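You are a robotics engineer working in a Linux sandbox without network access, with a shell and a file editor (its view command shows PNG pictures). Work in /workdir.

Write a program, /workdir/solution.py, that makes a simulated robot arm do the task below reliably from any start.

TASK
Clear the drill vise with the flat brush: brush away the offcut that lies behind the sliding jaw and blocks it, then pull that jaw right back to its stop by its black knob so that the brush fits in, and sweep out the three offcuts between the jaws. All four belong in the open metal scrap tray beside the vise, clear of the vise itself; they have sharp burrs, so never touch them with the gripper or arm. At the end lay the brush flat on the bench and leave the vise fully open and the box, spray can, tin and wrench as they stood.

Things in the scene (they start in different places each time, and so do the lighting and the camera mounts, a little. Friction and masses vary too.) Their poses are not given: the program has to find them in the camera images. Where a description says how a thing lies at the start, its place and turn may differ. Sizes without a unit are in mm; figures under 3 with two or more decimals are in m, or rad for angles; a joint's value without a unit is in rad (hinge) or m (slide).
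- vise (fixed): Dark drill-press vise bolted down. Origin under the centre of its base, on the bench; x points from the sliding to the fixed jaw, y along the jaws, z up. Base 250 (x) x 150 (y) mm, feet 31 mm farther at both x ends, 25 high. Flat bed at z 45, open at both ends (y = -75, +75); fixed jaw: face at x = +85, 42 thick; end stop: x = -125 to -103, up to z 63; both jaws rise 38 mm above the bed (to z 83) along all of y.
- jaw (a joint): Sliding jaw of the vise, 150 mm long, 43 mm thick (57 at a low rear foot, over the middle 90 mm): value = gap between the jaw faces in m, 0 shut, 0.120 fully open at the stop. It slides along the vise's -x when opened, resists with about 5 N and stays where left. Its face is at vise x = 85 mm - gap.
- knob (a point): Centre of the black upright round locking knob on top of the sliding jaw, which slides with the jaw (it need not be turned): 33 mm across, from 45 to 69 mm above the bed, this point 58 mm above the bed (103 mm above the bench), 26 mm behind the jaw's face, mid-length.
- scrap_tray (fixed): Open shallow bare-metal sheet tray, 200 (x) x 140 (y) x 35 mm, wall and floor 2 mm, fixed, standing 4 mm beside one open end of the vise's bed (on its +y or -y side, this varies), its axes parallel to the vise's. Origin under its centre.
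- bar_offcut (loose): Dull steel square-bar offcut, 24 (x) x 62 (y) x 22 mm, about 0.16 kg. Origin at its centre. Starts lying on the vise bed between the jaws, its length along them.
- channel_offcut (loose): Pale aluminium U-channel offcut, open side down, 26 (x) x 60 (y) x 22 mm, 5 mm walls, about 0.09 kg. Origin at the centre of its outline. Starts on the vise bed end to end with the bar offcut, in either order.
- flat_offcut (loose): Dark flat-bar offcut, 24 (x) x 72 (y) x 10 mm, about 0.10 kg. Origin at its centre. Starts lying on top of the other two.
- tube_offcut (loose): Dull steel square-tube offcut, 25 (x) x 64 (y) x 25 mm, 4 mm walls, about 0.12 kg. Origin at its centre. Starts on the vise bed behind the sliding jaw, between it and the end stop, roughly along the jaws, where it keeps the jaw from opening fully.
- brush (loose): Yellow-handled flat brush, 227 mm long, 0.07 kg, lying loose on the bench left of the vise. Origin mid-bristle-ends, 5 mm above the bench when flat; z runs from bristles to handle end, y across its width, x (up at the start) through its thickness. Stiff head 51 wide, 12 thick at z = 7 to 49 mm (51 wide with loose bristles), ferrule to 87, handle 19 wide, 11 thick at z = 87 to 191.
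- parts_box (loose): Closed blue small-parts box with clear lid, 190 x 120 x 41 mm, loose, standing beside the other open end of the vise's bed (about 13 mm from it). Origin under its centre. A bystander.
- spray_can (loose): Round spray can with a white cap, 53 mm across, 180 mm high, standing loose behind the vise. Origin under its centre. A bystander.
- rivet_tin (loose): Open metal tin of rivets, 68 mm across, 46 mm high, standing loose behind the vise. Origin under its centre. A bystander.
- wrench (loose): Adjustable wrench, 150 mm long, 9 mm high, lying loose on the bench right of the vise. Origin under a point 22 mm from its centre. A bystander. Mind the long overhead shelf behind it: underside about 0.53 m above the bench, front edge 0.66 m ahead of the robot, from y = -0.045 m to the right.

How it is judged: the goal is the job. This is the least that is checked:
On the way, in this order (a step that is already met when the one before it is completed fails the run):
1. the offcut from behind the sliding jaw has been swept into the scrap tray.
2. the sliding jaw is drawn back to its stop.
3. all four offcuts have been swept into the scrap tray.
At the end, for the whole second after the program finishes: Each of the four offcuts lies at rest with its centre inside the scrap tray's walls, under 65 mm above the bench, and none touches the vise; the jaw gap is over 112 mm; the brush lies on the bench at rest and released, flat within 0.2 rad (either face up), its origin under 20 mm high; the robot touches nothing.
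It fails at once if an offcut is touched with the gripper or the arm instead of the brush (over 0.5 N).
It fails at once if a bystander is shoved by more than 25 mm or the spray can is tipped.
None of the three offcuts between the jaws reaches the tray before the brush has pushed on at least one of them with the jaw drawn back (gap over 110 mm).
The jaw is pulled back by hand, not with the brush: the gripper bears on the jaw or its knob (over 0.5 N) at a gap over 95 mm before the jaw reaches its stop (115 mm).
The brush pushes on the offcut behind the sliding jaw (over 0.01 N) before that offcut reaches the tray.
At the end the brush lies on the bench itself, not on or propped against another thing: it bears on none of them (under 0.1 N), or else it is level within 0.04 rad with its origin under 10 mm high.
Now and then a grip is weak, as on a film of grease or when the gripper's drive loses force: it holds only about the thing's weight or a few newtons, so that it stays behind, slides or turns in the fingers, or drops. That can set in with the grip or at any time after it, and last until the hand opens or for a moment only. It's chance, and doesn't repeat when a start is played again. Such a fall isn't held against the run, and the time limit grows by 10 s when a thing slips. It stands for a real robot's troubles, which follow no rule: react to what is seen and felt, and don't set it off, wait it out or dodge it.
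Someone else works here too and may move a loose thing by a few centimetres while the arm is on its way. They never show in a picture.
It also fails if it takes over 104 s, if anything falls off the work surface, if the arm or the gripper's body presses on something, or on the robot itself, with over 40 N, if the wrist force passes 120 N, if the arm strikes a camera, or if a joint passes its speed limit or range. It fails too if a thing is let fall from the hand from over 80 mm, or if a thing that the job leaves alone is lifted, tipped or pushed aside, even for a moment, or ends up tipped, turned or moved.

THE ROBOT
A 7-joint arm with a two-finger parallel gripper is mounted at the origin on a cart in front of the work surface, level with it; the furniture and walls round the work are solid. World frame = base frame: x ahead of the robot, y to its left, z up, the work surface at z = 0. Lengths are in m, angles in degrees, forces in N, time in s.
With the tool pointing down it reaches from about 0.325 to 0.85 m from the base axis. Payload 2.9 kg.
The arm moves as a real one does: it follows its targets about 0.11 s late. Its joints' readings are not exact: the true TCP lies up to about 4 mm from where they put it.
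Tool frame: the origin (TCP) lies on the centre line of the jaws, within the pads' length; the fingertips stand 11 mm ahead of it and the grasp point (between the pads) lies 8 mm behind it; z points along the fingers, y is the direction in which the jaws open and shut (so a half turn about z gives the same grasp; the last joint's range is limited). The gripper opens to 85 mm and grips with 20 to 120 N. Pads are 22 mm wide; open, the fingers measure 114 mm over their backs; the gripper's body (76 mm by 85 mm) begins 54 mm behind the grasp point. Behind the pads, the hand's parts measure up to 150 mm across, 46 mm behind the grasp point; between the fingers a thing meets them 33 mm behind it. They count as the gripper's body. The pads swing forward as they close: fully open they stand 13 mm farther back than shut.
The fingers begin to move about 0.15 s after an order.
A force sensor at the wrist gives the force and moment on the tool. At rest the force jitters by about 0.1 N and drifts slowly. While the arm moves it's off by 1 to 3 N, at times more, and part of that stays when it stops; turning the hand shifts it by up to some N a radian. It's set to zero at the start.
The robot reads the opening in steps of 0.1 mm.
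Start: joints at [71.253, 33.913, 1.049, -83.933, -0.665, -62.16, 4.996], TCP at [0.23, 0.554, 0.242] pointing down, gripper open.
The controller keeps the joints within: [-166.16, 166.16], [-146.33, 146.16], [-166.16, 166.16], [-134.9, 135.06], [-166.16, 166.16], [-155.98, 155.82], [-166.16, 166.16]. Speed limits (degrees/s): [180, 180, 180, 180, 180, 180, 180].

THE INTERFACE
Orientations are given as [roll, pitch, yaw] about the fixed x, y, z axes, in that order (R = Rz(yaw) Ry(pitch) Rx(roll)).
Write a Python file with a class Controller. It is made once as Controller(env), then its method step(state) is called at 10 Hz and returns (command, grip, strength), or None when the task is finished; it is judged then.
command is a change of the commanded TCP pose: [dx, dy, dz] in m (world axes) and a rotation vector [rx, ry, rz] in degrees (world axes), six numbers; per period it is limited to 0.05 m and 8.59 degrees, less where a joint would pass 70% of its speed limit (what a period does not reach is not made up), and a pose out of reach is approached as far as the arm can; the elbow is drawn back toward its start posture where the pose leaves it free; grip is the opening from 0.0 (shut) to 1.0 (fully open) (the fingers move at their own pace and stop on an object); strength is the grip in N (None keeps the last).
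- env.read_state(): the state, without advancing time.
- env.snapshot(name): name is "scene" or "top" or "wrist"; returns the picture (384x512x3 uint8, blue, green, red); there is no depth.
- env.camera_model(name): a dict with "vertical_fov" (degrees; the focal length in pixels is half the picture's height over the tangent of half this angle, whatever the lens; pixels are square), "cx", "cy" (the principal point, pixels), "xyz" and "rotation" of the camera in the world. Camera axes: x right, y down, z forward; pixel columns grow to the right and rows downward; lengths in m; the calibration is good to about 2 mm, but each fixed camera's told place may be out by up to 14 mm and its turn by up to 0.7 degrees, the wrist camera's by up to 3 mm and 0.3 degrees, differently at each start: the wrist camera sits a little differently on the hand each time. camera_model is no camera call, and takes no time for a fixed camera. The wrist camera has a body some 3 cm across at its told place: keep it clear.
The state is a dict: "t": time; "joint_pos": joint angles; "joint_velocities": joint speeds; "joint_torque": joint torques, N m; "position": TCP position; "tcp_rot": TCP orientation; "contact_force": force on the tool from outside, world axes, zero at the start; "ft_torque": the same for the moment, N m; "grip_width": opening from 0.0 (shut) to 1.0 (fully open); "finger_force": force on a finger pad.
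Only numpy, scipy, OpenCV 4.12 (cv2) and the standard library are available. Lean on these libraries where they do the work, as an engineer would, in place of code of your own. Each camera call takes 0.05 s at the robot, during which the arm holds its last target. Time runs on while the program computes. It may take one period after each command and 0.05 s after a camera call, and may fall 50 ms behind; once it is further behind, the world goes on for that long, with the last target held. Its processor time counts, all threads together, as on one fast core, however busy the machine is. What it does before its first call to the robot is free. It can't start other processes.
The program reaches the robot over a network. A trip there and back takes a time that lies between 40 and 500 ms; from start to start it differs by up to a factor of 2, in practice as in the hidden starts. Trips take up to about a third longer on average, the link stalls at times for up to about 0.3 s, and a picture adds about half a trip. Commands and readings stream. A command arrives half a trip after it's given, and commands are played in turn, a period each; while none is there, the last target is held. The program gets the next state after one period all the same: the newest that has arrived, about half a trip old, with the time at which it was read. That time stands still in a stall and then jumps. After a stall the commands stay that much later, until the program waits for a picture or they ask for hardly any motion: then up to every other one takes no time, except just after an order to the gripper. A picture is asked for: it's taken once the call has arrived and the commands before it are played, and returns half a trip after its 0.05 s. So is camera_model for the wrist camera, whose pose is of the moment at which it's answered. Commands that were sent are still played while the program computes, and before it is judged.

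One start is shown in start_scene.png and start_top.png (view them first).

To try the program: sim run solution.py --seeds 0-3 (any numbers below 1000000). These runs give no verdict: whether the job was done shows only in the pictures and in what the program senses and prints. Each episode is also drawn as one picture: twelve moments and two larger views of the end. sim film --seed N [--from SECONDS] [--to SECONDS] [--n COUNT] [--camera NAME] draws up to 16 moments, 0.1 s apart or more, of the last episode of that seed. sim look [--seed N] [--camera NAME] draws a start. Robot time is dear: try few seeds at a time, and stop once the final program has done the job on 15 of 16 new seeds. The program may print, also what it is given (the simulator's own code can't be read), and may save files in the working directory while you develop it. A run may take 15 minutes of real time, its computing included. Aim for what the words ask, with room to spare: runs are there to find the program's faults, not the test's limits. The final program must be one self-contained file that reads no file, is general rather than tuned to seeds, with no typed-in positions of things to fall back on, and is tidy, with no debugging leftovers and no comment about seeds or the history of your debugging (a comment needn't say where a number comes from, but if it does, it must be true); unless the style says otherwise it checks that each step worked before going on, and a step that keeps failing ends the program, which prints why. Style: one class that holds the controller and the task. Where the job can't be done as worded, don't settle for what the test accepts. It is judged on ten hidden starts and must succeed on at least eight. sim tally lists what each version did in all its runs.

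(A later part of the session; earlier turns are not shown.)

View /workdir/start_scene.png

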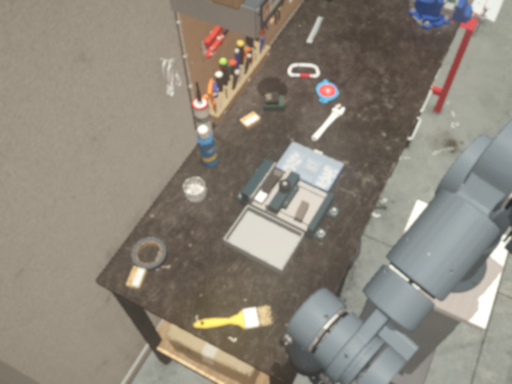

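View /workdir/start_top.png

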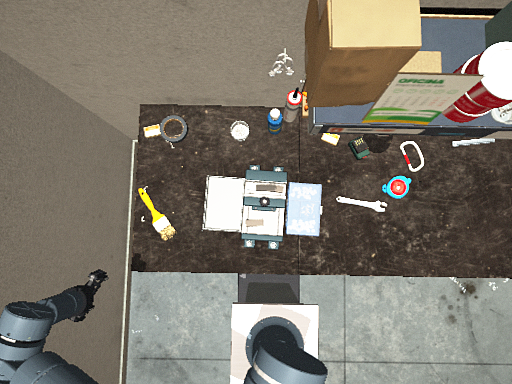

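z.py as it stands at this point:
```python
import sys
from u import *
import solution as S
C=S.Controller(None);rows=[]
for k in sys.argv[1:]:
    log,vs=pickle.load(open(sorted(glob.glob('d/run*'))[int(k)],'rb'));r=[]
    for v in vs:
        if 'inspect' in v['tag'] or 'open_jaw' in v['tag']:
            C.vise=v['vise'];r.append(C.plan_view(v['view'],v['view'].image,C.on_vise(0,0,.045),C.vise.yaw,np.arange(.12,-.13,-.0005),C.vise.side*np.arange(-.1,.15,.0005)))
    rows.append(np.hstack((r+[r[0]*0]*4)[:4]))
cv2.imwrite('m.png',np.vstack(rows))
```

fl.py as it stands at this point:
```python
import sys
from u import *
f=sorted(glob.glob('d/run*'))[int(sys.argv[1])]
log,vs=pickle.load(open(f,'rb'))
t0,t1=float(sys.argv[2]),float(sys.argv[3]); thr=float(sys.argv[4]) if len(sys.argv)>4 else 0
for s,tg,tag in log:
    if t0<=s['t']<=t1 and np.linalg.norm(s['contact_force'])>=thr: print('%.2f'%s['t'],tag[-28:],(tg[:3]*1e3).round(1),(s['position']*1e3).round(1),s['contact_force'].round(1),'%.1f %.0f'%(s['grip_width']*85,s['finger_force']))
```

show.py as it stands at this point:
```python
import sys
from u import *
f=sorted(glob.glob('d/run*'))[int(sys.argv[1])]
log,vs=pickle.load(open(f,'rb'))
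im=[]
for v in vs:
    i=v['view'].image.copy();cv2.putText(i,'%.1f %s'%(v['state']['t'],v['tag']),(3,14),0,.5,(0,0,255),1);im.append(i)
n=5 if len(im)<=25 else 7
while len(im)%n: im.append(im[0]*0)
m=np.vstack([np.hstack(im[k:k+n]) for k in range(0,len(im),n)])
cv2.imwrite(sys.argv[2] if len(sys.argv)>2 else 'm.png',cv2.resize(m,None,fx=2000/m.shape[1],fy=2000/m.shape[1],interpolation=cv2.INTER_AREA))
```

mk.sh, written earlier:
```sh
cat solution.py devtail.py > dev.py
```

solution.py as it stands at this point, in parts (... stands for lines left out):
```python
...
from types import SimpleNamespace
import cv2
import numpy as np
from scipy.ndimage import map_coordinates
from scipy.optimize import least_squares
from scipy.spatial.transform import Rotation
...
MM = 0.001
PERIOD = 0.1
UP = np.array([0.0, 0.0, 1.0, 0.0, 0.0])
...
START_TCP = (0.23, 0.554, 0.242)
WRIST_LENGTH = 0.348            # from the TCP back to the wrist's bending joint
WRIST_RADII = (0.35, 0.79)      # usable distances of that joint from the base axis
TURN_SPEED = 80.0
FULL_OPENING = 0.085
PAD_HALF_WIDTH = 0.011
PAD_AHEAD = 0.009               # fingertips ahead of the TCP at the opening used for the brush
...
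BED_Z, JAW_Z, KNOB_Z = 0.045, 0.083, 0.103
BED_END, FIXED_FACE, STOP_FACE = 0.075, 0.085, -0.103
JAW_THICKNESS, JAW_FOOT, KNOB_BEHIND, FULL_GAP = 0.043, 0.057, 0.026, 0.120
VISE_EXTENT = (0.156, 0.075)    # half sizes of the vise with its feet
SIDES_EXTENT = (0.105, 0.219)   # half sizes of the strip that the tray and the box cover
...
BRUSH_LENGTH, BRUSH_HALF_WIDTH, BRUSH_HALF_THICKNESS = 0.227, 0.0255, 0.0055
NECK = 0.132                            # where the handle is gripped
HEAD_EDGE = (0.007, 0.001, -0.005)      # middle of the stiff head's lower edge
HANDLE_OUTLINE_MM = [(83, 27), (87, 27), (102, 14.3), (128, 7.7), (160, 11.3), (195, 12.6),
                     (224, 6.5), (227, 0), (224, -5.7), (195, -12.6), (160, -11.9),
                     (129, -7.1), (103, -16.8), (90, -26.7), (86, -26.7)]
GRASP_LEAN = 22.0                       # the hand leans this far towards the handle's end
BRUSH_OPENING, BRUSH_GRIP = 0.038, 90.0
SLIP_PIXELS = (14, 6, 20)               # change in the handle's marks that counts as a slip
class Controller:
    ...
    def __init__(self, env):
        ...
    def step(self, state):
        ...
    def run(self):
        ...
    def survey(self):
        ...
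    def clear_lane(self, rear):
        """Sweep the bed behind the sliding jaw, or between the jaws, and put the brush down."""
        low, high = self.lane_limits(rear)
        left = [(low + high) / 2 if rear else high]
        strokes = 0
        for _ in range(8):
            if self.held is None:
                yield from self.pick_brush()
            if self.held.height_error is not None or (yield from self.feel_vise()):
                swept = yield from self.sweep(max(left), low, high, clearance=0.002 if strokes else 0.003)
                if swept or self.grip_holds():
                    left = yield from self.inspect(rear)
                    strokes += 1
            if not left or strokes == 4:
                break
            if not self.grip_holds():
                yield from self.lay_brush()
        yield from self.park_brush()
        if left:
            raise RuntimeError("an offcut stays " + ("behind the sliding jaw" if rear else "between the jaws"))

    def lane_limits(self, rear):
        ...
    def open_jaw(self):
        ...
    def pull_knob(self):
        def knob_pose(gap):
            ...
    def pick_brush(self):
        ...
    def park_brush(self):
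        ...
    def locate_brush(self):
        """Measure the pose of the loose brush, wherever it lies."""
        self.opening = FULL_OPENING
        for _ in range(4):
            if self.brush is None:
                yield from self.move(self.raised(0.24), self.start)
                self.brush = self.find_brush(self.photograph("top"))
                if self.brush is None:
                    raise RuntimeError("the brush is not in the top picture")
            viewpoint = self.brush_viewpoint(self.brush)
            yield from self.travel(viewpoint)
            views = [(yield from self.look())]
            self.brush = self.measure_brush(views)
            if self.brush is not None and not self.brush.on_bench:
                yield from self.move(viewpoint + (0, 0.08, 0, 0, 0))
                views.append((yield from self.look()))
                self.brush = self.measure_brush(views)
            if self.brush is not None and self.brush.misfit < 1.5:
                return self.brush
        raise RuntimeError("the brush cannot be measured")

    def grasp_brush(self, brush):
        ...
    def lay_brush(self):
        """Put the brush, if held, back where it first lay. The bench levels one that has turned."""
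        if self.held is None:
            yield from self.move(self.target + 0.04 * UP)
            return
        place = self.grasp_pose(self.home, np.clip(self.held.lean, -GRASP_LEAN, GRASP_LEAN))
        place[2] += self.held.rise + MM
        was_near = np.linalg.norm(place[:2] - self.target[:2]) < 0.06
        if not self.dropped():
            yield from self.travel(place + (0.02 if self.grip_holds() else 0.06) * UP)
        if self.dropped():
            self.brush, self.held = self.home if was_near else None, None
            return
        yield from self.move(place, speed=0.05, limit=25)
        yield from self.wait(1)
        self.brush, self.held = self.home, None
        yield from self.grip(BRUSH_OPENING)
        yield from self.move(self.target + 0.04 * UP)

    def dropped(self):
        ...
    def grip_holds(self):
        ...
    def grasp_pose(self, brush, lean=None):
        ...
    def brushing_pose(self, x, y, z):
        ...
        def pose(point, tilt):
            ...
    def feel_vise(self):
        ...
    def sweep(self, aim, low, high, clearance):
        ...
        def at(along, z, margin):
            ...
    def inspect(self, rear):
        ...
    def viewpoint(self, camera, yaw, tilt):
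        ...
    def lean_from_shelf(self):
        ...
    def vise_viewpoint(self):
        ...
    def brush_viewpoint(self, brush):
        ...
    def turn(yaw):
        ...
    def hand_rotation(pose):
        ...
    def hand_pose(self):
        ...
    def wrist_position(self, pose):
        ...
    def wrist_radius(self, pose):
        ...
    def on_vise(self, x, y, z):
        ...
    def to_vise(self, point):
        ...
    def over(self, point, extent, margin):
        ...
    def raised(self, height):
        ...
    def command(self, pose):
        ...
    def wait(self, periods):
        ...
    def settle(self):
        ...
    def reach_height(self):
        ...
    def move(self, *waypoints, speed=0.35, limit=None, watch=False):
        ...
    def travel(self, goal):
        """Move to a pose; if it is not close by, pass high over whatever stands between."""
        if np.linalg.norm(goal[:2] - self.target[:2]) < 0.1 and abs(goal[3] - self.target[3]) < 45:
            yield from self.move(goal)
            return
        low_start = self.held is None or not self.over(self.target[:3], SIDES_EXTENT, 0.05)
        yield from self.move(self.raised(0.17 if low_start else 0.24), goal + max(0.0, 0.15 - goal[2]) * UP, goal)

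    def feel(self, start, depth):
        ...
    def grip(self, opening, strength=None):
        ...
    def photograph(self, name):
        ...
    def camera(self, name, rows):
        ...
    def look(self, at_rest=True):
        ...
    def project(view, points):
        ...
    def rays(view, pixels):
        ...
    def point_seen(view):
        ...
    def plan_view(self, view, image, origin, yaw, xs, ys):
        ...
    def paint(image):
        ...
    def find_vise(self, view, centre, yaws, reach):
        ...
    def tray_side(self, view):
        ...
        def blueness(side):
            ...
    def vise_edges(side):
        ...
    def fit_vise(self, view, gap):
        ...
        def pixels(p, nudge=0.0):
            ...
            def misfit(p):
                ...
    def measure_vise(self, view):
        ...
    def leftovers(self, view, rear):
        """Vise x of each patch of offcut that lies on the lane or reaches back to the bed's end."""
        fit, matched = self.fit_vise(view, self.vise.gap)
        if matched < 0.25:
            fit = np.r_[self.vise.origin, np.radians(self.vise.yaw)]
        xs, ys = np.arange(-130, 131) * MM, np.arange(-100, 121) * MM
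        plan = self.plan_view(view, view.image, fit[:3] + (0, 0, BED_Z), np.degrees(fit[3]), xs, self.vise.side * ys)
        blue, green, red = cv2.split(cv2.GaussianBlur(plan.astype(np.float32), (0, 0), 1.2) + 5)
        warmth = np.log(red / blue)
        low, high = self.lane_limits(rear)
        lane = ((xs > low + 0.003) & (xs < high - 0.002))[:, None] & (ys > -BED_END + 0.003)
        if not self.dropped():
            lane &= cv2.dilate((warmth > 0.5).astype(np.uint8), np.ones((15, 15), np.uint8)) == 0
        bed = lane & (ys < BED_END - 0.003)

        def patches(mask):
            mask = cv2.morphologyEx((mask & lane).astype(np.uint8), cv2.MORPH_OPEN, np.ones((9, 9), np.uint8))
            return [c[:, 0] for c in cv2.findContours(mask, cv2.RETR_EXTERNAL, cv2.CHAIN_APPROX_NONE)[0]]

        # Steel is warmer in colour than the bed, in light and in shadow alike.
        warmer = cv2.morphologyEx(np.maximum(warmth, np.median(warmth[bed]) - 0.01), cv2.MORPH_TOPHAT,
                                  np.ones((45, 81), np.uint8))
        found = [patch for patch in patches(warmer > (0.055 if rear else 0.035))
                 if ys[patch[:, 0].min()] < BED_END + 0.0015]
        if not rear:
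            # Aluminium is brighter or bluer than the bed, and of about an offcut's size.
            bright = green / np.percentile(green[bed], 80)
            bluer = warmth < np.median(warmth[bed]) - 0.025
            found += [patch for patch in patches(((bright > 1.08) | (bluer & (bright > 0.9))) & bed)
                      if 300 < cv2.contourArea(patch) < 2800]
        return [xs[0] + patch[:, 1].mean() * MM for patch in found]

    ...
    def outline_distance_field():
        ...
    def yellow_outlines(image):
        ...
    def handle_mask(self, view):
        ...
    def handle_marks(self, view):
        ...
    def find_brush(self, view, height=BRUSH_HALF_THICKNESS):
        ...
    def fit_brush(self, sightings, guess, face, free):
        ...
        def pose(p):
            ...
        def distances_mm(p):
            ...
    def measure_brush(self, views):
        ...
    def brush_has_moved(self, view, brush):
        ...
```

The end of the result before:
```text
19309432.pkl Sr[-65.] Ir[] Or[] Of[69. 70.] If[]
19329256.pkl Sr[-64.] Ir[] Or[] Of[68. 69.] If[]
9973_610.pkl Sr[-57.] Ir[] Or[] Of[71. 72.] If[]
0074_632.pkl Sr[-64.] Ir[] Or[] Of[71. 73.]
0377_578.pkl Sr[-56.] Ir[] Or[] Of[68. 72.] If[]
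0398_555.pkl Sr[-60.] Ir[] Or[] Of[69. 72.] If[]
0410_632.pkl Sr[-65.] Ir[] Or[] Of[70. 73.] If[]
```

```bash
cd /workdir; cat > sumr.sh <<'E'
grep -v -e handle_marks -e leftovers -e 'brush_has_moved: False' -e 'lay_brush: None' -e 'survey' -e pull_knob -e park_brush -e open_jaw -e 'grasp_brush: True' -e clear_lane -e drawn | cut -c1-200
E
sh mk.sh; sim run dev.py --seeds 61,50,60,43 | sh sumr.sh; python3 z.py -4 -3 -2 -1
```

View /workdir/m.png

```text
seed 61: ran (65.07 s, 0.28 s of it while the program computed)
  peaks (forces smoothed over 0.04 s; joint_speed as a share of its limit): {'wrist_N': 25.3, 'joint_speed': 0.45}; upsets: ['brush was moved 24 mm at 4.3 s']
  printed:
      3.2-  3.2  measure_vise: origin=[0.5652 0.1471 0.    ] yaw=5.9915 gap=0.0433 side=-1.0
      5.2-  5.2   measure_brush: on_bench=1.0 pos=[0.318  0.3823 0.0055] rot=[37.1  0.   0. ] face=1.0 misfit=0.6081
      3.2-  9.6  pick_brush: (None, 15.8)
      9.6- 15.6  feel_vise: (True, np.float64(-0.001179571782651656))
     15.6- 21.3  sweep: True
     21.3- 23.0  inspect: []
     29.1- 29.1   measure_brush: on_bench=1.0 pos=[0.3146 0.3859 0.0055] rot=[35.8  0.   0. ] face=1.0 misfit=0.7088
     31.2- 31.2  measure_vise: origin=[0.5639 0.1465 0.    ] yaw=5.9061 gap=0.0432 side=-1.0
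     37.7- 37.7  measure_vise: origin=[0.5639 0.1491 0.    ] yaw=6.0886 gap=0.1194 side=-1.0
     39.7- 39.7   measure_brush: on_bench=1.0 pos=[0.3149 0.3868 0.0055] rot=[35.8  0.   0. ] face=1.0 misfit=0.5742
     37.7- 44.0  pick_brush: (None, 15.7)
     44.0- 50.1  feel_vise: (True, np.float64(-0.0016244539040989603))
     50.1- 55.9  sweep: True
     55.9- 57.8  inspect: []
     63.6- 63.6   measure_brush: on_bench=1.0 pos=[0.3157 0.3877 0.0055] rot=[35.5  0.   0. ] face=1.0 misfit=0.6071
    Done: the bed is clear, the vise is open and the brush lies on the bench.
seed 50: ran (79.93 s, 0.25 s of it while the program computed)
  peaks (forces smoothed over 0.04 s; joint_speed as a share of its limit): {'wrist_N': 33.09, 'joint_speed': 0.5}
  printed:
      3.3-  3.3  measure_vise: origin=[0.5569 0.1178 0.    ] yaw=13.3429 gap=0.0416 side=-1.0
      5.1-  5.1   measure_brush: on_bench=1.0 pos=[0.3149 0.331  0.0055] rot=[13.7  0.   0. ] face=1.0 misfit=0.4303
      3.3-  9.7  pick_brush: (None, 15.8)
      9.7- 15.1  feel_vise: (True, np.float64(-6.37375600461565e-05))
     15.1- 20.8  sweep: True
     20.8- 22.4  inspect: []
     27.8- 27.8   measure_brush: on_bench=1.0 pos=[0.3142 0.3339 0.0055] rot=[12.2  0.   0. ] face=1.0 misfit=0.5034
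     29.7- 29.7  measure_vise: origin=[0.5559 0.1171 0.    ] yaw=13.1688 gap=0.0414 side=-1.0
     35.7- 35.7  measure_vise: origin=[0.5566 0.1181 0.    ] yaw=13.3542 gap=0.1195 side=-1.0
     37.3- 37.3   measure_brush: on_bench=1.0 pos=[0.3148 0.3358 0.0055] rot=[12.3  0.   0. ] face=1.0 misfit=0.4611
     35.7- 41.2  pick_brush: (None, 15.8)
     41.2- 42.4   move: False
     41.2- 42.6  feel_vise: (False, None)
     48.1- 48.1   measure_brush: on_bench=1.0 pos=[0.3137 0.3343 0.0055] rot=[12.2  0.   0. ] face=1.0 misfit=0.4259
     51.5- 51.5    move: False
     48.1- 51.8   grasp_brush: False
     56.4- 56.4   measure_brush: on_bench=1.0 pos=[0.3132 0.335  0.0055] rot=[12.  0.  0.] face=1.0 misfit=0.4599
     46.6- 60.4  pick_brush: (None, 15.7)
     60.4- 65.7  feel_vise: (True, np.float64(-0.000350371571368413))
     65.7- 71.5  sweep: True
     71.5- 73.2  inspect: []
     78.6- 78.6   measure_brush: on_bench=1.0 pos=[0.3134 0.3341 0.0055] rot=[12.1  0.   0. ] face=1.0 misfit=0.5579
    Done: the bed is clear, the vise is open and the brush lies on the bench.
seed 60: ran (60.53 s, 0.31 s of it while the program computed)
  peaks (forces smoothed over 0.04 s; joint_speed as a share of its limit): {'wrist_N': 32.9, 'joint_speed': 0.46}
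  printed:
      3.5-  3.5  measure_vise: origin=[ 0.5729 -0.0126  0.    ] yaw=13.9342 gap=0.0479 side=-1.0
      5.5-  5.5   measure_brush: on_bench=1.0 pos=[0.3391 0.2633 0.0055] rot=[8.8 0.  0. ] face=1.0 misfit=0.5123
      3.5-  9.7  pick_brush: (None, 15.8)
      9.7- 14.7  feel_vise: (True, np.float64(0.0026492540443198986))
     14.7- 20.4  sweep: True
     20.4- 22.0  inspect: []
     27.2- 27.2   measure_brush: on_bench=1.0 pos=[0.3396 0.2656 0.0055] rot=[7.4 0.  0. ] face=1.0 misfit=0.6164
     29.2- 29.2  measure_vise: origin=[ 0.5734 -0.0132  0.    ] yaw=13.866 gap=0.0479 side=-1.0
     35.3- 35.3  measure_vise: origin=[ 0.5728 -0.0119  0.    ] yaw=13.8225 gap=0.1193 side=-1.0
     37.1- 37.1   measure_brush: on_bench=1.0 pos=[0.3395 0.2675 0.0055] rot=[7.4 0.  0. ] face=1.0 misfit=0.4576
     35.3- 41.2  pick_brush: (None, 15.8)
     41.2- 46.2  feel_vise: (True, np.float64(0.0018986009046038088))
     46.2- 52.0  sweep: True
     52.0- 53.6  inspect: []
     59.2- 59.2   measure_brush: on_bench=1.0 pos=[0.3391 0.2655 0.0055] rot=[7.3 0.  0. ] face=1.0 misfit=0.6045
    Done: the bed is clear, the vise is open and the brush lies on the bench.
seed 43: ran (63.17 s, 0.38 s of it while the program computed)
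  peaks (forces smoothed over 0.04 s; joint_speed as a share of its limit): {'wrist_N': 28.09, 'joint_speed': 0.42}
  printed:
      3.7-  3.7  measure_vise: origin=[0.5708 0.0159 0.    ] yaw=9.6248 gap=0.0453 side=-1.0
      5.9-  5.9   measure_brush: on_bench=1.0 pos=[0.2957 0.3158 0.0055] rot=[40.9  0.   0. ] face=1.0 misfit=0.5854
      3.7-  9.9  pick_brush: (None, 15.7)
      9.9- 15.4  feel_vise: (True, np.float64(0.0009796452530319577))
     15.4- 21.1  sweep: True
     21.1- 23.1  inspect: []
     28.6- 28.6   measure_brush: on_bench=1.0 pos=[0.2911 0.3174 0.0055] rot=[39.2  0.   0. ] face=1.0 misfit=0.5915
     30.9- 30.9  measure_vise: origin=[0.5711 0.0157 0.    ] yaw=9.524 gap=0.0452 side=-1.0
     36.8- 36.8  measure_vise: origin=[0.571  0.0162 0.    ] yaw=9.5237 gap=0.12 side=-1.0
     39.0- 39.0   measure_brush: on_bench=1.0 pos=[0.2917 0.3188 0.0055] rot=[39.4  0.   0. ] face=1.0 misfit=0.5146
     36.8- 43.2  pick_brush: (None, 15.7)
     43.2- 48.6  feel_vise: (True, np.float64(0.003158751434678697))
     48.6- 54.4  sweep: True
     54.4- 56.0  inspect: []
     61.8- 61.8   measure_brush: on_bench=1.0 pos=[0.2922 0.3182 0.0055] rot=[39.3  0.   0. ] face=1.0 misfit=0.618
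    Done: the bed is clear, the vise is open and the brush lies on the bench.
4 run
```

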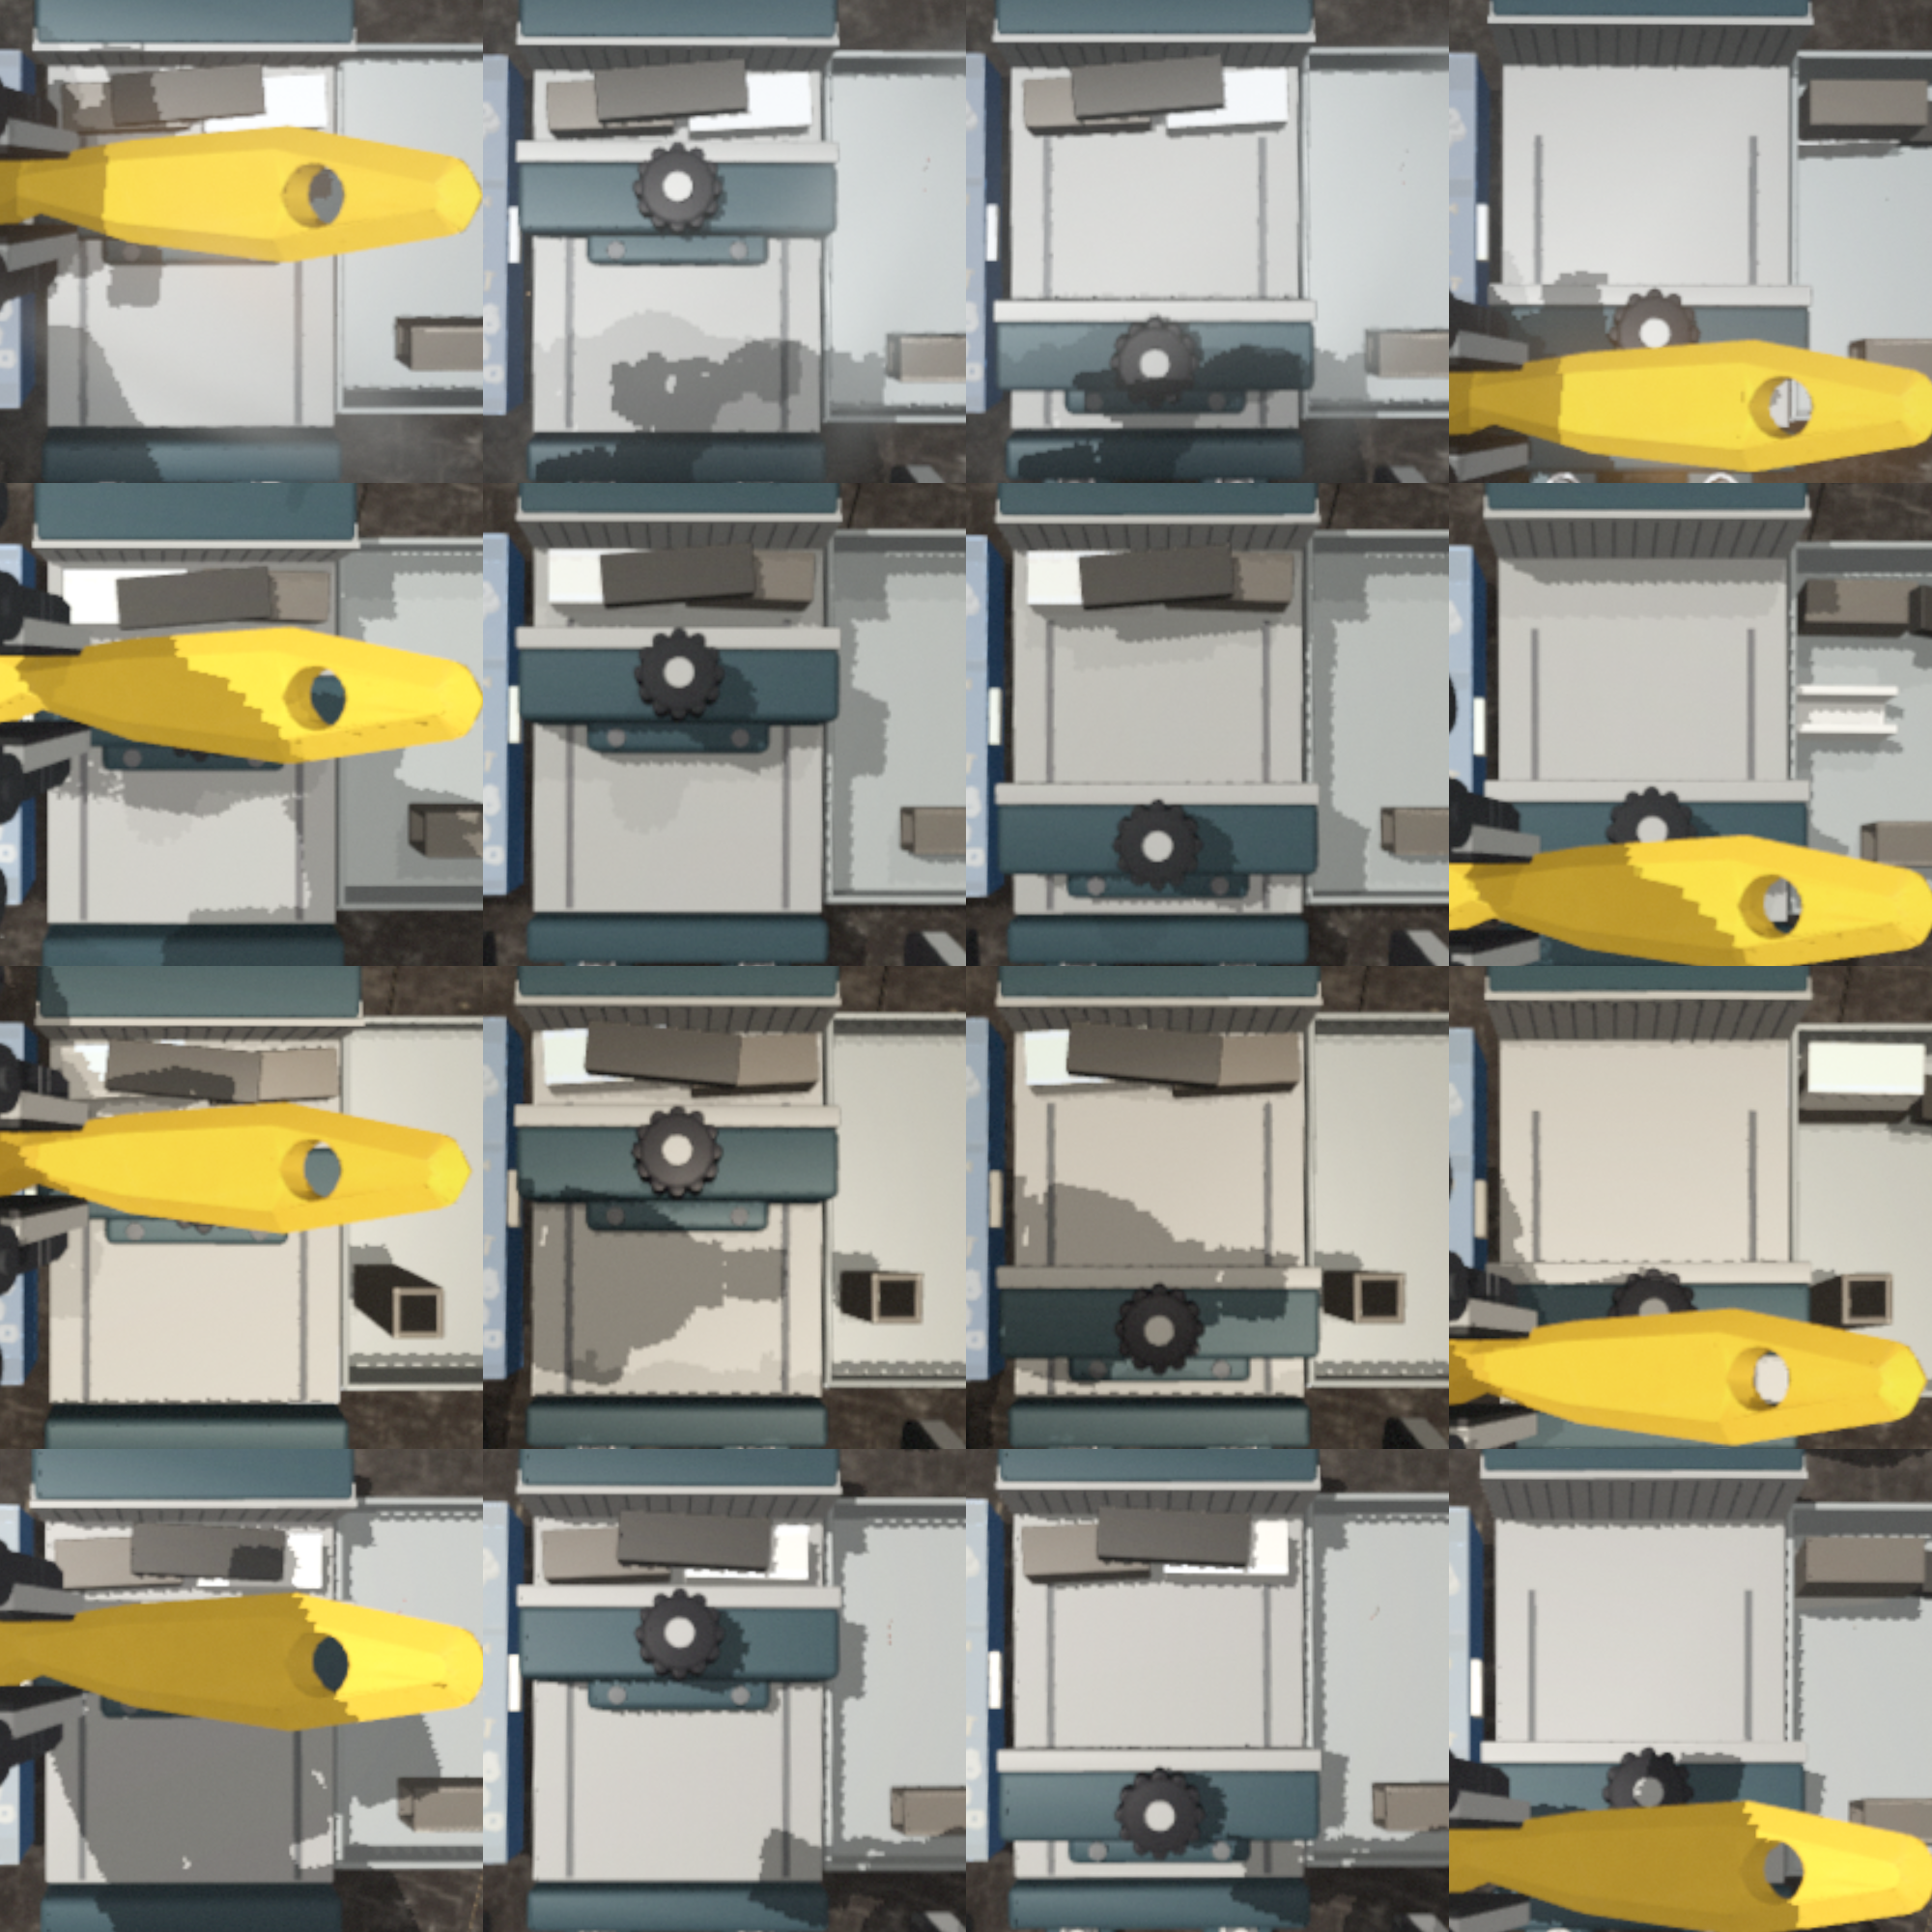

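```bash
cd /workdir; K=$(ls d/run* | grep -n _556 | tail -1 | cut -d: -f1); K=$((K-1)); python3 fl.py $K 41.8 47 | cut -c1-130|awk 'NR%2'; python3 fl.py $K 50.5 55 | cut -c1-130|awk 'NR%2'; python3 show.py $K
```

View /workdir/m.png

```text
41.83 clear_lane/feel_vise/move [451.3 329.6 166.3] [441.7 363.6 114.7] [ 0.6  0.6 -0.5] 15.8 88
42.02 clear_lane/feel_vise/move [458.8 295.4 182.6] [448.9 347.3 155.8] [ 1.9  0.7 -0.5] 15.8 88
42.23 clear_lane/feel_vise/move [466.3 261.2 198.9] [456.2 315.4 177.9] [-0.   1.4 -0.4] 15.8 88
42.43 clear_lane/lay_brush/move [470.1 244.1 210.7] [461.3 281.9 195. ] [ 0.9  1.3 -0.2] 18.6 8
42.82 clear_lane/lay_brush/move [468.6 250.7 224. ] [469.7 248.8 214. ] [ 1.3  2.  -0.3] 15.4 88
43.04 clear_lane/lay_brush/move [463.4 273.7 217.5] [469.5 245.2 213.4] [ 2.2  0.5 -1. ] 15.4 88
43.24 clear_lane/lay_brush/move [456.6 303.2 195. ] [464.3 255.9 219. ] [ 0.5 -0.8  0.3] 15.4 88
43.43 clear_lane/lay_brush/move [449.9 332.8 172.5] [459.9 282.1 210.6] [-0.3  0.2  0.3] 15.4 88
43.63 clear_lane/lay_brush/move [444.6 355.8 143.9] [454.6 311.1 189.1] [ 0.9 -0.1 -0.1] 15.4 88
43.84 clear_lane/lay_brush/move [443.1 362.4 102.8] [446.7 342.4 161.9] [ 0.9  0.3 -0.5] 15.4 88
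44.04 clear_lane/lay_brush/move [443.1 362.4  77.8] [442.4 359.1 124.3] [ 0.4  0.7 -1.3] 15.4 88
44.23 clear_lane/lay_brush/move [443.1 362.4  72.5] [439.3 358.1  89.3] [ 1.1  1.6 -1.7] 15.4 88
44.43 clear_lane/lay_brush/move [443.1 362.4  62.5] [441.9 360.6  76.4] [ 0.4  0.2 -0.5] 15.4 88
44.64 clear_lane/lay_brush/move [443.1 362.4  52.5] [443.8 362.4  70.8] [0.5 0.4 0. ] 15.4 88
44.83 clear_lane/lay_brush/move [443.1 362.4  42.5] [443.3 362.9  59.6] [ 0.5  0.5 -0.6] 15.4 88
45.04 clear_lane/lay_brush/move [443.1 362.4  32.5] [443.4 363.4  48.5] [ 0.7  0.4 -0.2] 15.4 88
45.19 clear_lane/lay_brush/move [443.1 362.4  22.5] [443.8 362.7  41.1] [ 0.3  0.7 -0.4] 15.4 88
45.44 clear_lane/lay_brush/move [443.1 362.4  15. ] [443.8 361.8  28.7] [1.2 0.1 2.5] 15.4 89
45.63 clear_lane/lay_brush/grip [443.1 362.4  15. ] [442.9 362.   19.4] [2.2 1.2 6. ] 15.4 89
45.83 clear_lane/lay_brush/grip [443.1 362.4  15. ] [443.  362.   16.2] [ 0.5  0.1 19.9] 15.4 91
46.03 clear_lane/lay_brush/move [443.1 362.4  17.3] [443.3 362.5  14.6] [-0.3  0.2  0.1] 32.3 0
46.23 clear_lane/lay_brush/move [443.1 362.4  35. ] [443.5 362.6  14.8] [ 0.1 -0.1  0. ] 37.9 0
46.34 clear_lane/lay_brush/move [443.1 362.4  52.8] [444.  361.8  15. ] [0.1 0.2 0.3] 37.9 0
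46.63 clear_lane/pick_brush/move [442.9 362.2  57.5] [443.9 362.   36.8] [0.9 0.3 0.6] 37.9 0
46.83 clear_lane/pick_brush/move [440.7 361.1  79.5] [445.2 362.5  55. ] [0.3 0.5 0.9] 37.9 0
50.57 _lane/pick_brush/grasp_brush [442.8 362.1  14.5] [442.6 362.4  16.5] [ 0.2  0.6 -0.2] 38.1 0
50.77 /pick_brush/grasp_brush/grip [442.8 362.1  14.5] [443.1 361.9  14.3] [0.3 0.4 0.4] 38.1 0
50.96 /pick_brush/grasp_brush/grip [442.8 362.1  14.5] [443.  362.1  14.2] [0.4 0.6 0.1] 34.4 0
51.17 /pick_brush/grasp_brush/grip [442.8 362.1  14.5] [443.4 362.4  14.5] [1.9 1.3 8.3] 15.7 89
51.57 ne/pick_brush/lay_brush/move [442.8 362.2  17.8] [442.9 362.6  14.2] [0.5 0.2 0.9] 17.9 26
51.98 ne/pick_brush/lay_brush/move [442.9 362.3  44.8] [443.4 362.   14.2] [0.4 0.5 1.2] 17.9 26
52.17 ne/pick_brush/lay_brush/move [443.1 362.3  71.8] [444.4 363.6  20.2] [ 1.4  0.9 -1.7] 17.9 26
52.39 ne/pick_brush/lay_brush/move [443.1 362.4  72.7] [445.9 361.7  61.7] [1.2 0.5 1.7] 15.5 90
52.58 ne/pick_brush/lay_brush/move [443.1 362.4  62.7] [445.  360.5  76.6] [ 0.1 -0.  -0. ] 15.5 90
52.77 ne/pick_brush/lay_brush/move [443.1 362.4  52.7] [444.4 360.3  75.2] [1.2 1.2 0.3] 15.5 90
52.98 ne/pick_brush/lay_brush/move [443.1 362.4  42.7] [442.4 360.6  60.1] [ 0.6  0.3 -0.7] 15.5 90
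53.18 ne/pick_brush/lay_brush/move [443.1 362.4  32.7] [441.5 362.6  48.7] [ 0.2  1.  -0.7] 15.5 90
53.39 ne/pick_brush/lay_brush/move [443.1 362.4  22.7] [443.1 363.3  38.6] [ 0.3  0.8 -0.7] 15.5 90
53.58 ne/pick_brush/lay_brush/move [443.1 362.4  15.2] [443.2 363.2  28.9] [ 0.3  0.4 -0.5] 15.5 90
53.78 ne/pick_brush/lay_brush/grip [443.1 362.4  15.2] [442.9 362.8  19.1] [1.9 0.4 3.6] 15.5 90
53.99 ne/pick_brush/lay_brush/grip [443.1 362.4  15.2] [442.4 362.6  15.4] [1.3 0.8 6.8] 15.5 90
54.19 ne/pick_brush/lay_brush/move [443.1 362.4  17.4] [442.3 362.5  14.9] [0.1 0.5 0.3] 34.9 0
54.39 ne/pick_brush/lay_brush/move [443.1 362.4  35.2] [442.4 362.6  15. ] [0.4 0.8 0.3] 37.9 0
54.58 ne/pick_brush/lay_brush/move [443.1 362.4  53. ] [442.4 362.7  15.7] [-0.2  0.4 -0.6] 37.9 0
54.77 clear_lane/pick_brush/move [442.9 362.2  57.6] [445.  362.2  40.6] [-0.2 -0.1 -0.1] 37.9 0
54.98 clear_lane/pick_brush/move [440.7 361.1  79.7] [445.5 363.1  56.3] [0.2 0.6 0.6] 37.9 0
```

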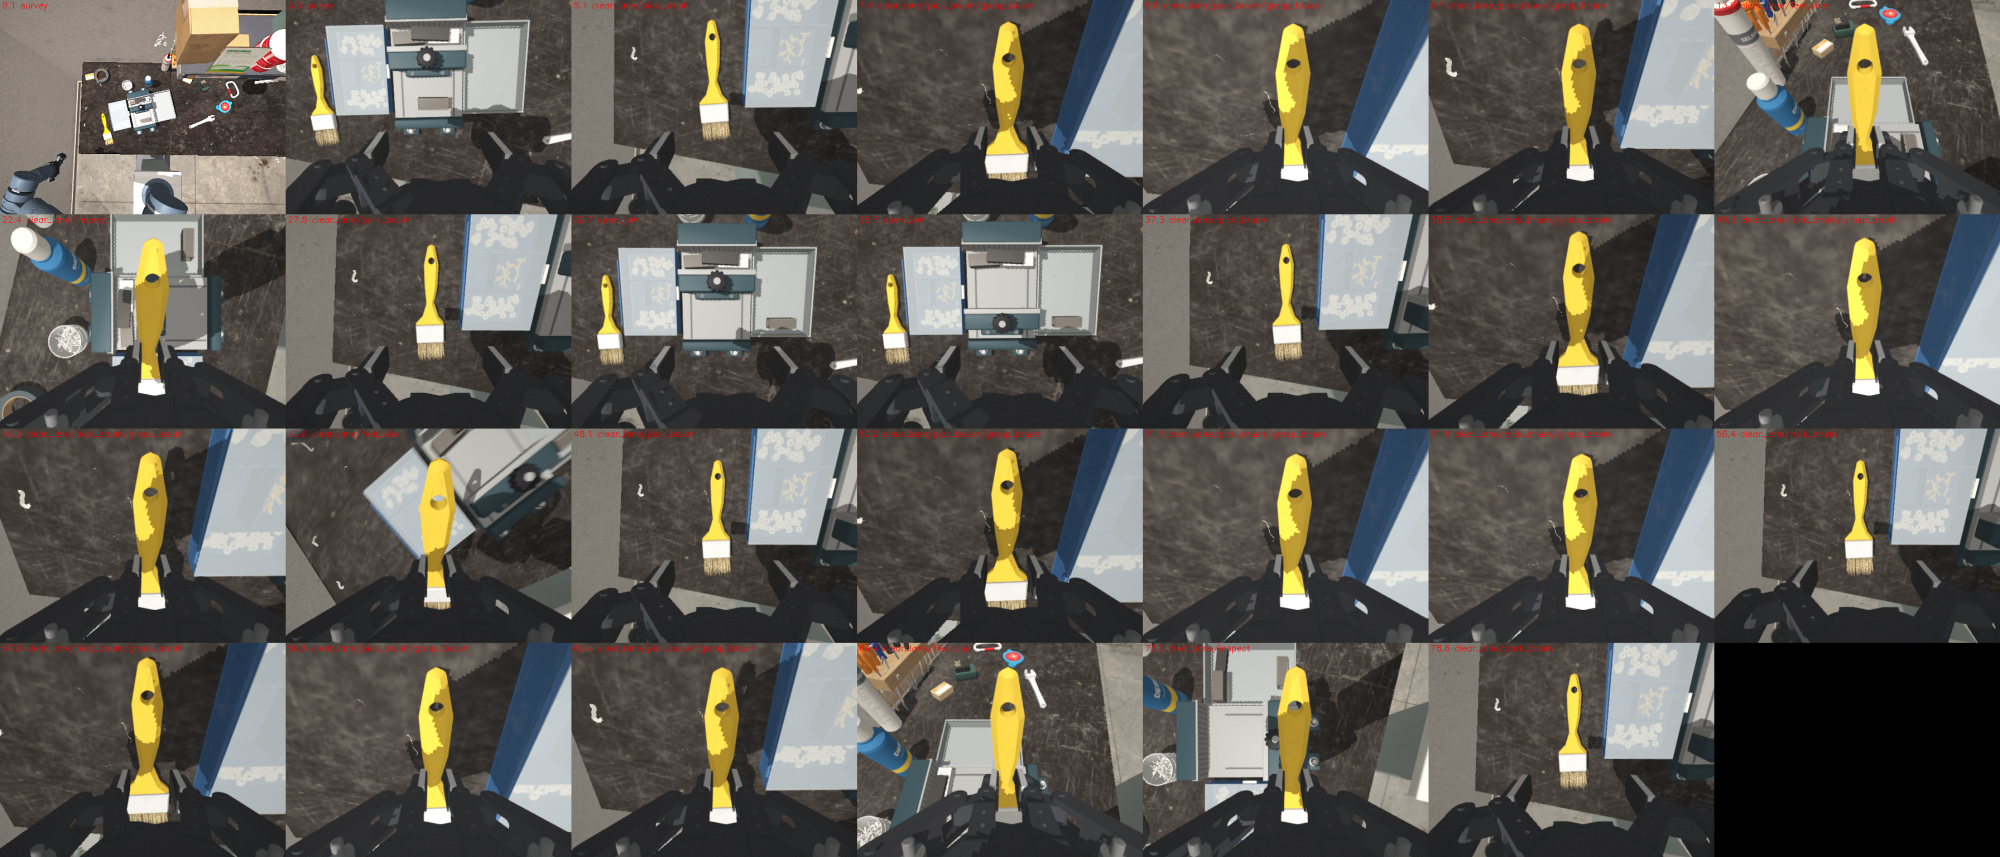

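```bash
cd /workdir; python3 - <<'E'
s=open('solution.py').read()
def rep(a,b):
    global s
    assert s.count(a)==1,a
    s=s.replace(a,b)
rep('''        if self.held is None:
            yield from self.move(self.target + 0.04 * UP)
            return
''','''        if self.held is None:
            return
''')
rep('''        if not self.dropped():
            yield from self.travel(place + (0.02 if self.grip_holds() else 0.06) * UP)
''','''        if not self.dropped():
            hover = 0.02 if self.grip_holds() else 0.06
            yield from self.travel(place + (min(hover, self.target[2] - place[2]) if was_near else hover) * UP)
''')
rep('''        yield from self.grip(BRUSH_OPENING)
        yield from self.move(self.target + 0.04 * UP)
''','''        yield from self.grip(BRUSH_OPENING)
''')
rep('''wherever it lies."""
        self.opening''','''wherever it lies."""
        if self.target[2] < 0.14:
            yield from self.move(self.target + 0.06 * UP)
        self.opening''')
rep('''        low_start = self.held is None or not self.over(self.target[:3], SIDES_EXTENT, 0.05)
        yield from self.move(self.raised(0.17 if low_start else 0.24),''','''        carrying_across = self.held is not None and self.to_vise(self.target[:3])[1] < SIDES_EXTENT[1] + 0.05
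        yield from self.move(self.raised(0.24 if carrying_across else 0.17),
                            ''')
open('solution.py','w').write(s)
E
cat > inj.py <<'E'
_C=Controller
class Controller(_C):
    _n=0; _done=False
    def command(s,pose):
        c,o,st=super().command(pose)
        if s.held is not None and not s._done and TAG in '/'.join(s._tag) and (s.vise.gap>.1)==FRONT:
            s._n+=1
            if s._n>=AT:
                o=.3
                if s._n>=AT+3: s._done=True; print('INJECT',s.state['t'])
        return c,o,st
E
sh mk.sh; mki(){ (cat dev.py inj.py; echo "TAG,FRONT,AT='$2',$3,$4") > $1; }; mki i1.py sweep False 30; mki i2.py sweep True 35; mki i3.py feel_vise True 14
(sim run i1.py --seeds 2;  sim run i2.py --seeds 4; sim run i3.py --seeds 5) | sh sumr.sh
```

```text
seed 2: stopped at 104.01 s: out of time (104.01 s, 0.26 s of it while the program computed)
  peaks (forces smoothed over 0.04 s; joint_speed as a share of its limit): {'wrist_N': 30.25, 'joint_speed': 0.57}; upsets: ['brush was moved 19 mm at 6.5 s']
  printed:
      3.9-  3.9  measure_vise: origin=[0.5418 0.1435 0.    ] yaw=-11.6821 gap=0.045 side=-1.0
      6.1-  6.1   measure_brush: on_bench=1.0 pos=[0.3463 0.3914 0.0055] rot=[18.4  0.   0. ] face=1.0 misfit=0.5024
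      7.6-  7.6    brush_has_moved: True
      6.1-  7.6   grasp_brush: False
      9.5-  9.5   measure_brush: on_bench=1.0 pos=[0.3631 0.3825 0.0055] rot=[18.4  0.   0. ] face=1.0 misfit=0.5021
      3.9- 13.6  pick_brush: (None, 15.7)
     13.6- 19.0  feel_vise: (True, np.float64(-0.0026780384473688024))
    INJECT 22.2083
     20.3- 22.3   move: False
     19.0- 23.3  sweep: False
     28.6- 28.6   measure_brush: on_bench=0.0 pos=[0.4229 0.1501 0.0055] rot=[-91.3   0.    0. ] face=-1.0 misfit=2.1015
     29.7- 29.7   measure_brush: on_bench=0.0 pos=[0.4459 0.1529 0.0926] rot=[-97.7  23.3  14.2] face=1.0 misfit=1.296
     42.5- 42.5   measure_brush: on_bench=1.0 pos=[0.359  0.3845 0.0055] rot=[18.4  0.   0. ] face=1.0 misfit=0.4811
     23.3- 46.7  pick_brush: (None, 15.7)
     46.7- 52.5  feel_vise: (True, np.float64(-0.002103588139015622))
     52.5- 58.2  sweep: True
     58.2- 59.9  inspect: []
     65.4- 65.4   measure_brush: on_bench=1.0 pos=[0.3619 0.3856 0.0055] rot=[17.1  0.   0. ] face=1.0 misfit=0.5456
     67.2- 67.2  measure_vise: origin=[0.542  0.1429 0.    ] yaw=-11.9513 gap=0.0453 side=-1.0
     73.0- 73.0  measure_vise: origin=[0.5427 0.144  0.    ] yaw=-11.8128 gap=0.1192 side=-1.0
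     74.8- 74.8   measure_brush: on_bench=1.0 pos=[0.362  0.3864 0.0055] rot=[17.2  0.   0. ] face=1.0 misfit=0.4496
     77.9- 77.9    move: False
     74.8- 78.3   grasp_brush: False
     81.5- 81.5   measure_brush: on_bench=1.0 pos=[0.3635 0.387  0.0055] rot=[16.7  0.   0. ] face=1.0 misfit=0.4731
     73.0- 85.5  pick_brush: (None, 15.7)
     85.5- 91.4  feel_vise: (True, np.float64(-0.0020945883960925837))
     91.4- 97.2  sweep: True
     97.2- 99.0  inspect: []
1 run
seed 4: ran (114.95 s, 0.44 s of it while the program computed)
  peaks (forces smoothed over 0.04 s; joint_speed as a share of its limit): {'wrist_N': 86.87, 'joint_speed': 0.5}
  printed:
      4.0-  4.0  measure_vise: origin=[0.5219 0.0904 0.    ] yaw=-11.9812 gap=0.0449 side=1.0
      6.0-  6.0   measure_brush: on_bench=1.0 pos=[0.3328 0.3488 0.0055] rot=[43.5  0.   0. ] face=1.0 misfit=0.7309
      4.0-  9.9  pick_brush: (None, 15.7)
      9.9- 15.8  feel_vise: (True, np.float64(0.0007375875868318449))
     15.8- 21.5  sweep: True
     21.5- 22.9  inspect: []
     28.6- 28.6   measure_brush: on_bench=1.0 pos=[0.3305 0.3505 0.0055] rot=[42.8  0.   0. ] face=1.0 misfit=0.7978
     30.6- 30.6  measure_vise: origin=[0.5215 0.0892 0.    ] yaw=-12.3096 gap=0.0451 side=1.0
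     36.4- 36.4  measure_vise: origin=[0.5226 0.0917 0.    ] yaw=-11.8392 gap=0.1196 side=1.0
     38.5- 38.5   measure_brush: on_bench=1.0 pos=[0.3305 0.351  0.0055] rot=[42.8  0.   0. ] face=1.0 misfit=0.76
     36.4- 42.9  pick_brush: (None, 15.5)
     42.9- 43.8   move: False
     42.9- 44.0  feel_vise: (False, None)
     48.7- 48.7   measure_brush: on_bench=1.0 pos=[0.3299 0.3516 0.0055] rot=[42.2  0.   0. ] face=1.0 misfit=0.7505
     51.8- 51.8    move: False
     48.7- 52.1   grasp_brush: False
     55.2- 55.2   measure_brush: on_bench=1.0 pos=[0.3309 0.3517 0.0055] rot=[42.  0.  0.] face=1.0 misfit=0.6922
     46.7- 59.2  pick_brush: (None, 15.7)
     59.2- 65.0  feel_vise: (True, np.float64(0.00048778579783675946))
     66.4- 68.7   move: False
    INJECT 68.7417
     65.0- 69.7  sweep: False
     75.5- 75.5   measure_brush: on_bench=0.0 pos=[0.575  0.0691 0.0055] rot=[-103.3    0.     0. ] face=1.0 misfit=1.3942
     76.6- 76.6   measure_brush: on_bench=0.0 pos=[0.5698 0.0809 0.0517] rot=[-102.2    3.5  -18.5] face=-1.0 misfit=1.0464
     82.3- 82.7    move: False
     76.6- 82.9   grasp_brush: False
     88.9- 88.9   measure_brush: on_bench=1.0 pos=[0.3301 0.3537 0.0055] rot=[42.2  0.   0. ] face=1.0 misfit=0.6831
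     69.7- 92.9  pick_brush: (None, 15.5)
     92.9- 98.6  feel_vise: (True, np.float64(0.0012721974774959066))
     98.6-104.4  sweep: True
    104.4-106.1  inspect: []
    112.2-112.2   measure_brush: on_bench=0.0 pos=[0.3286 0.3503 0.0055] rot=[42.3  0.   0. ] face=1.0 misfit=0.8369
    113.4-113.4   measure_brush: on_bench=1.0 pos=[0.3286 0.3503 0.0055] rot=[42.3  0.   0. ] face=1.0 misfit=0.8369
    Done: the bed is clear, the vise is open and the brush lies on the bench.
1 run
seed 5: ran (96.35 s, 0.33 s of it while the program computed)
  peaks (forces smoothed over 0.04 s; joint_speed as a share of its limit): {'wrist_N': 30.92, 'joint_speed': 0.42}
  printed:
      3.8-  3.8  measure_vise: origin=[0.5529 0.1509 0.    ] yaw=-6.452 gap=0.0396 side=1.0
      5.8-  5.8   measure_brush: on_bench=1.0 pos=[0.3725 0.4672 0.0055] rot=[4.9 0.  0. ] face=1.0 misfit=0.6044
      3.8-  9.8  pick_brush: (None, 15.8)
      9.8- 14.9  feel_vise: (True, np.float64(0.0013614108773442046))
     14.9- 20.6  sweep: True
     20.6- 21.9  inspect: []
     27.1- 27.1   measure_brush: on_bench=1.0 pos=[0.3731 0.4703 0.0055] rot=[3.5 0.  0. ] face=1.0 misfit=0.6511
     29.0- 29.0  measure_vise: origin=[0.5527 0.1502 0.    ] yaw=-6.5341 gap=0.0398 side=1.0
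     35.1- 35.1  measure_vise: origin=[0.5536 0.1505 0.    ] yaw=-6.2841 gap=0.1195 side=1.0
     37.0- 37.0   measure_brush: on_bench=1.0 pos=[0.3736 0.4708 0.0055] rot=[3.6 0.  0. ] face=1.0 misfit=0.5611
     40.4- 40.4    move: False
     37.0- 40.6   grasp_brush: False
     43.8- 43.8   measure_brush: on_bench=1.0 pos=[0.3731 0.4713 0.0055] rot=[3.1 0.  0. ] face=1.0 misfit=0.653
     35.1- 47.7  pick_brush: (None, 15.7)
     47.7- 49.2   move: False
     47.7- 49.5  feel_vise: (False, None)
     56.5- 56.5   measure_brush: on_bench=0.0 pos=[0.385  0.2687 0.0055] rot=[13.7  0.   0. ] face=1.0 misfit=0.9684
     57.6- 57.6   measure_brush: on_bench=0.0 pos=[0.3897 0.2548 0.0443] rot=[ 14.6   2.9 -14. ] face=1.0 misfit=0.8798
     66.5- 66.5   measure_brush: on_bench=1.0 pos=[0.3703 0.4736 0.0055] rot=[3.8 0.  0. ] face=1.0 misfit=0.689
     51.4- 70.5  pick_brush: (None, 15.8)
    INJECT 70.475
     70.5- 70.8   move: False
     70.5- 71.0  feel_vise: (False, None)
     72.8- 72.8   measure_brush: on_bench=1.0 pos=[0.37   0.4665 0.0055] rot=[6. 0. 0.] face=1.0 misfit=0.6968
     71.0- 76.7  pick_brush: (None, 15.7)
     76.7- 81.9  feel_vise: (True, np.float64(0.0013112162470333422))
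     81.9- 87.7  sweep: True
     87.7- 89.3  inspect: []
     95.0- 95.0   measure_brush: on_bench=1.0 pos=[0.3722 0.4699 0.0055] rot=[3.5 0.  0. ] face=1.0 misfit=0.6804
    Done: the bed is clear, the vise is open and the brush lies on the bench.
1 run
```

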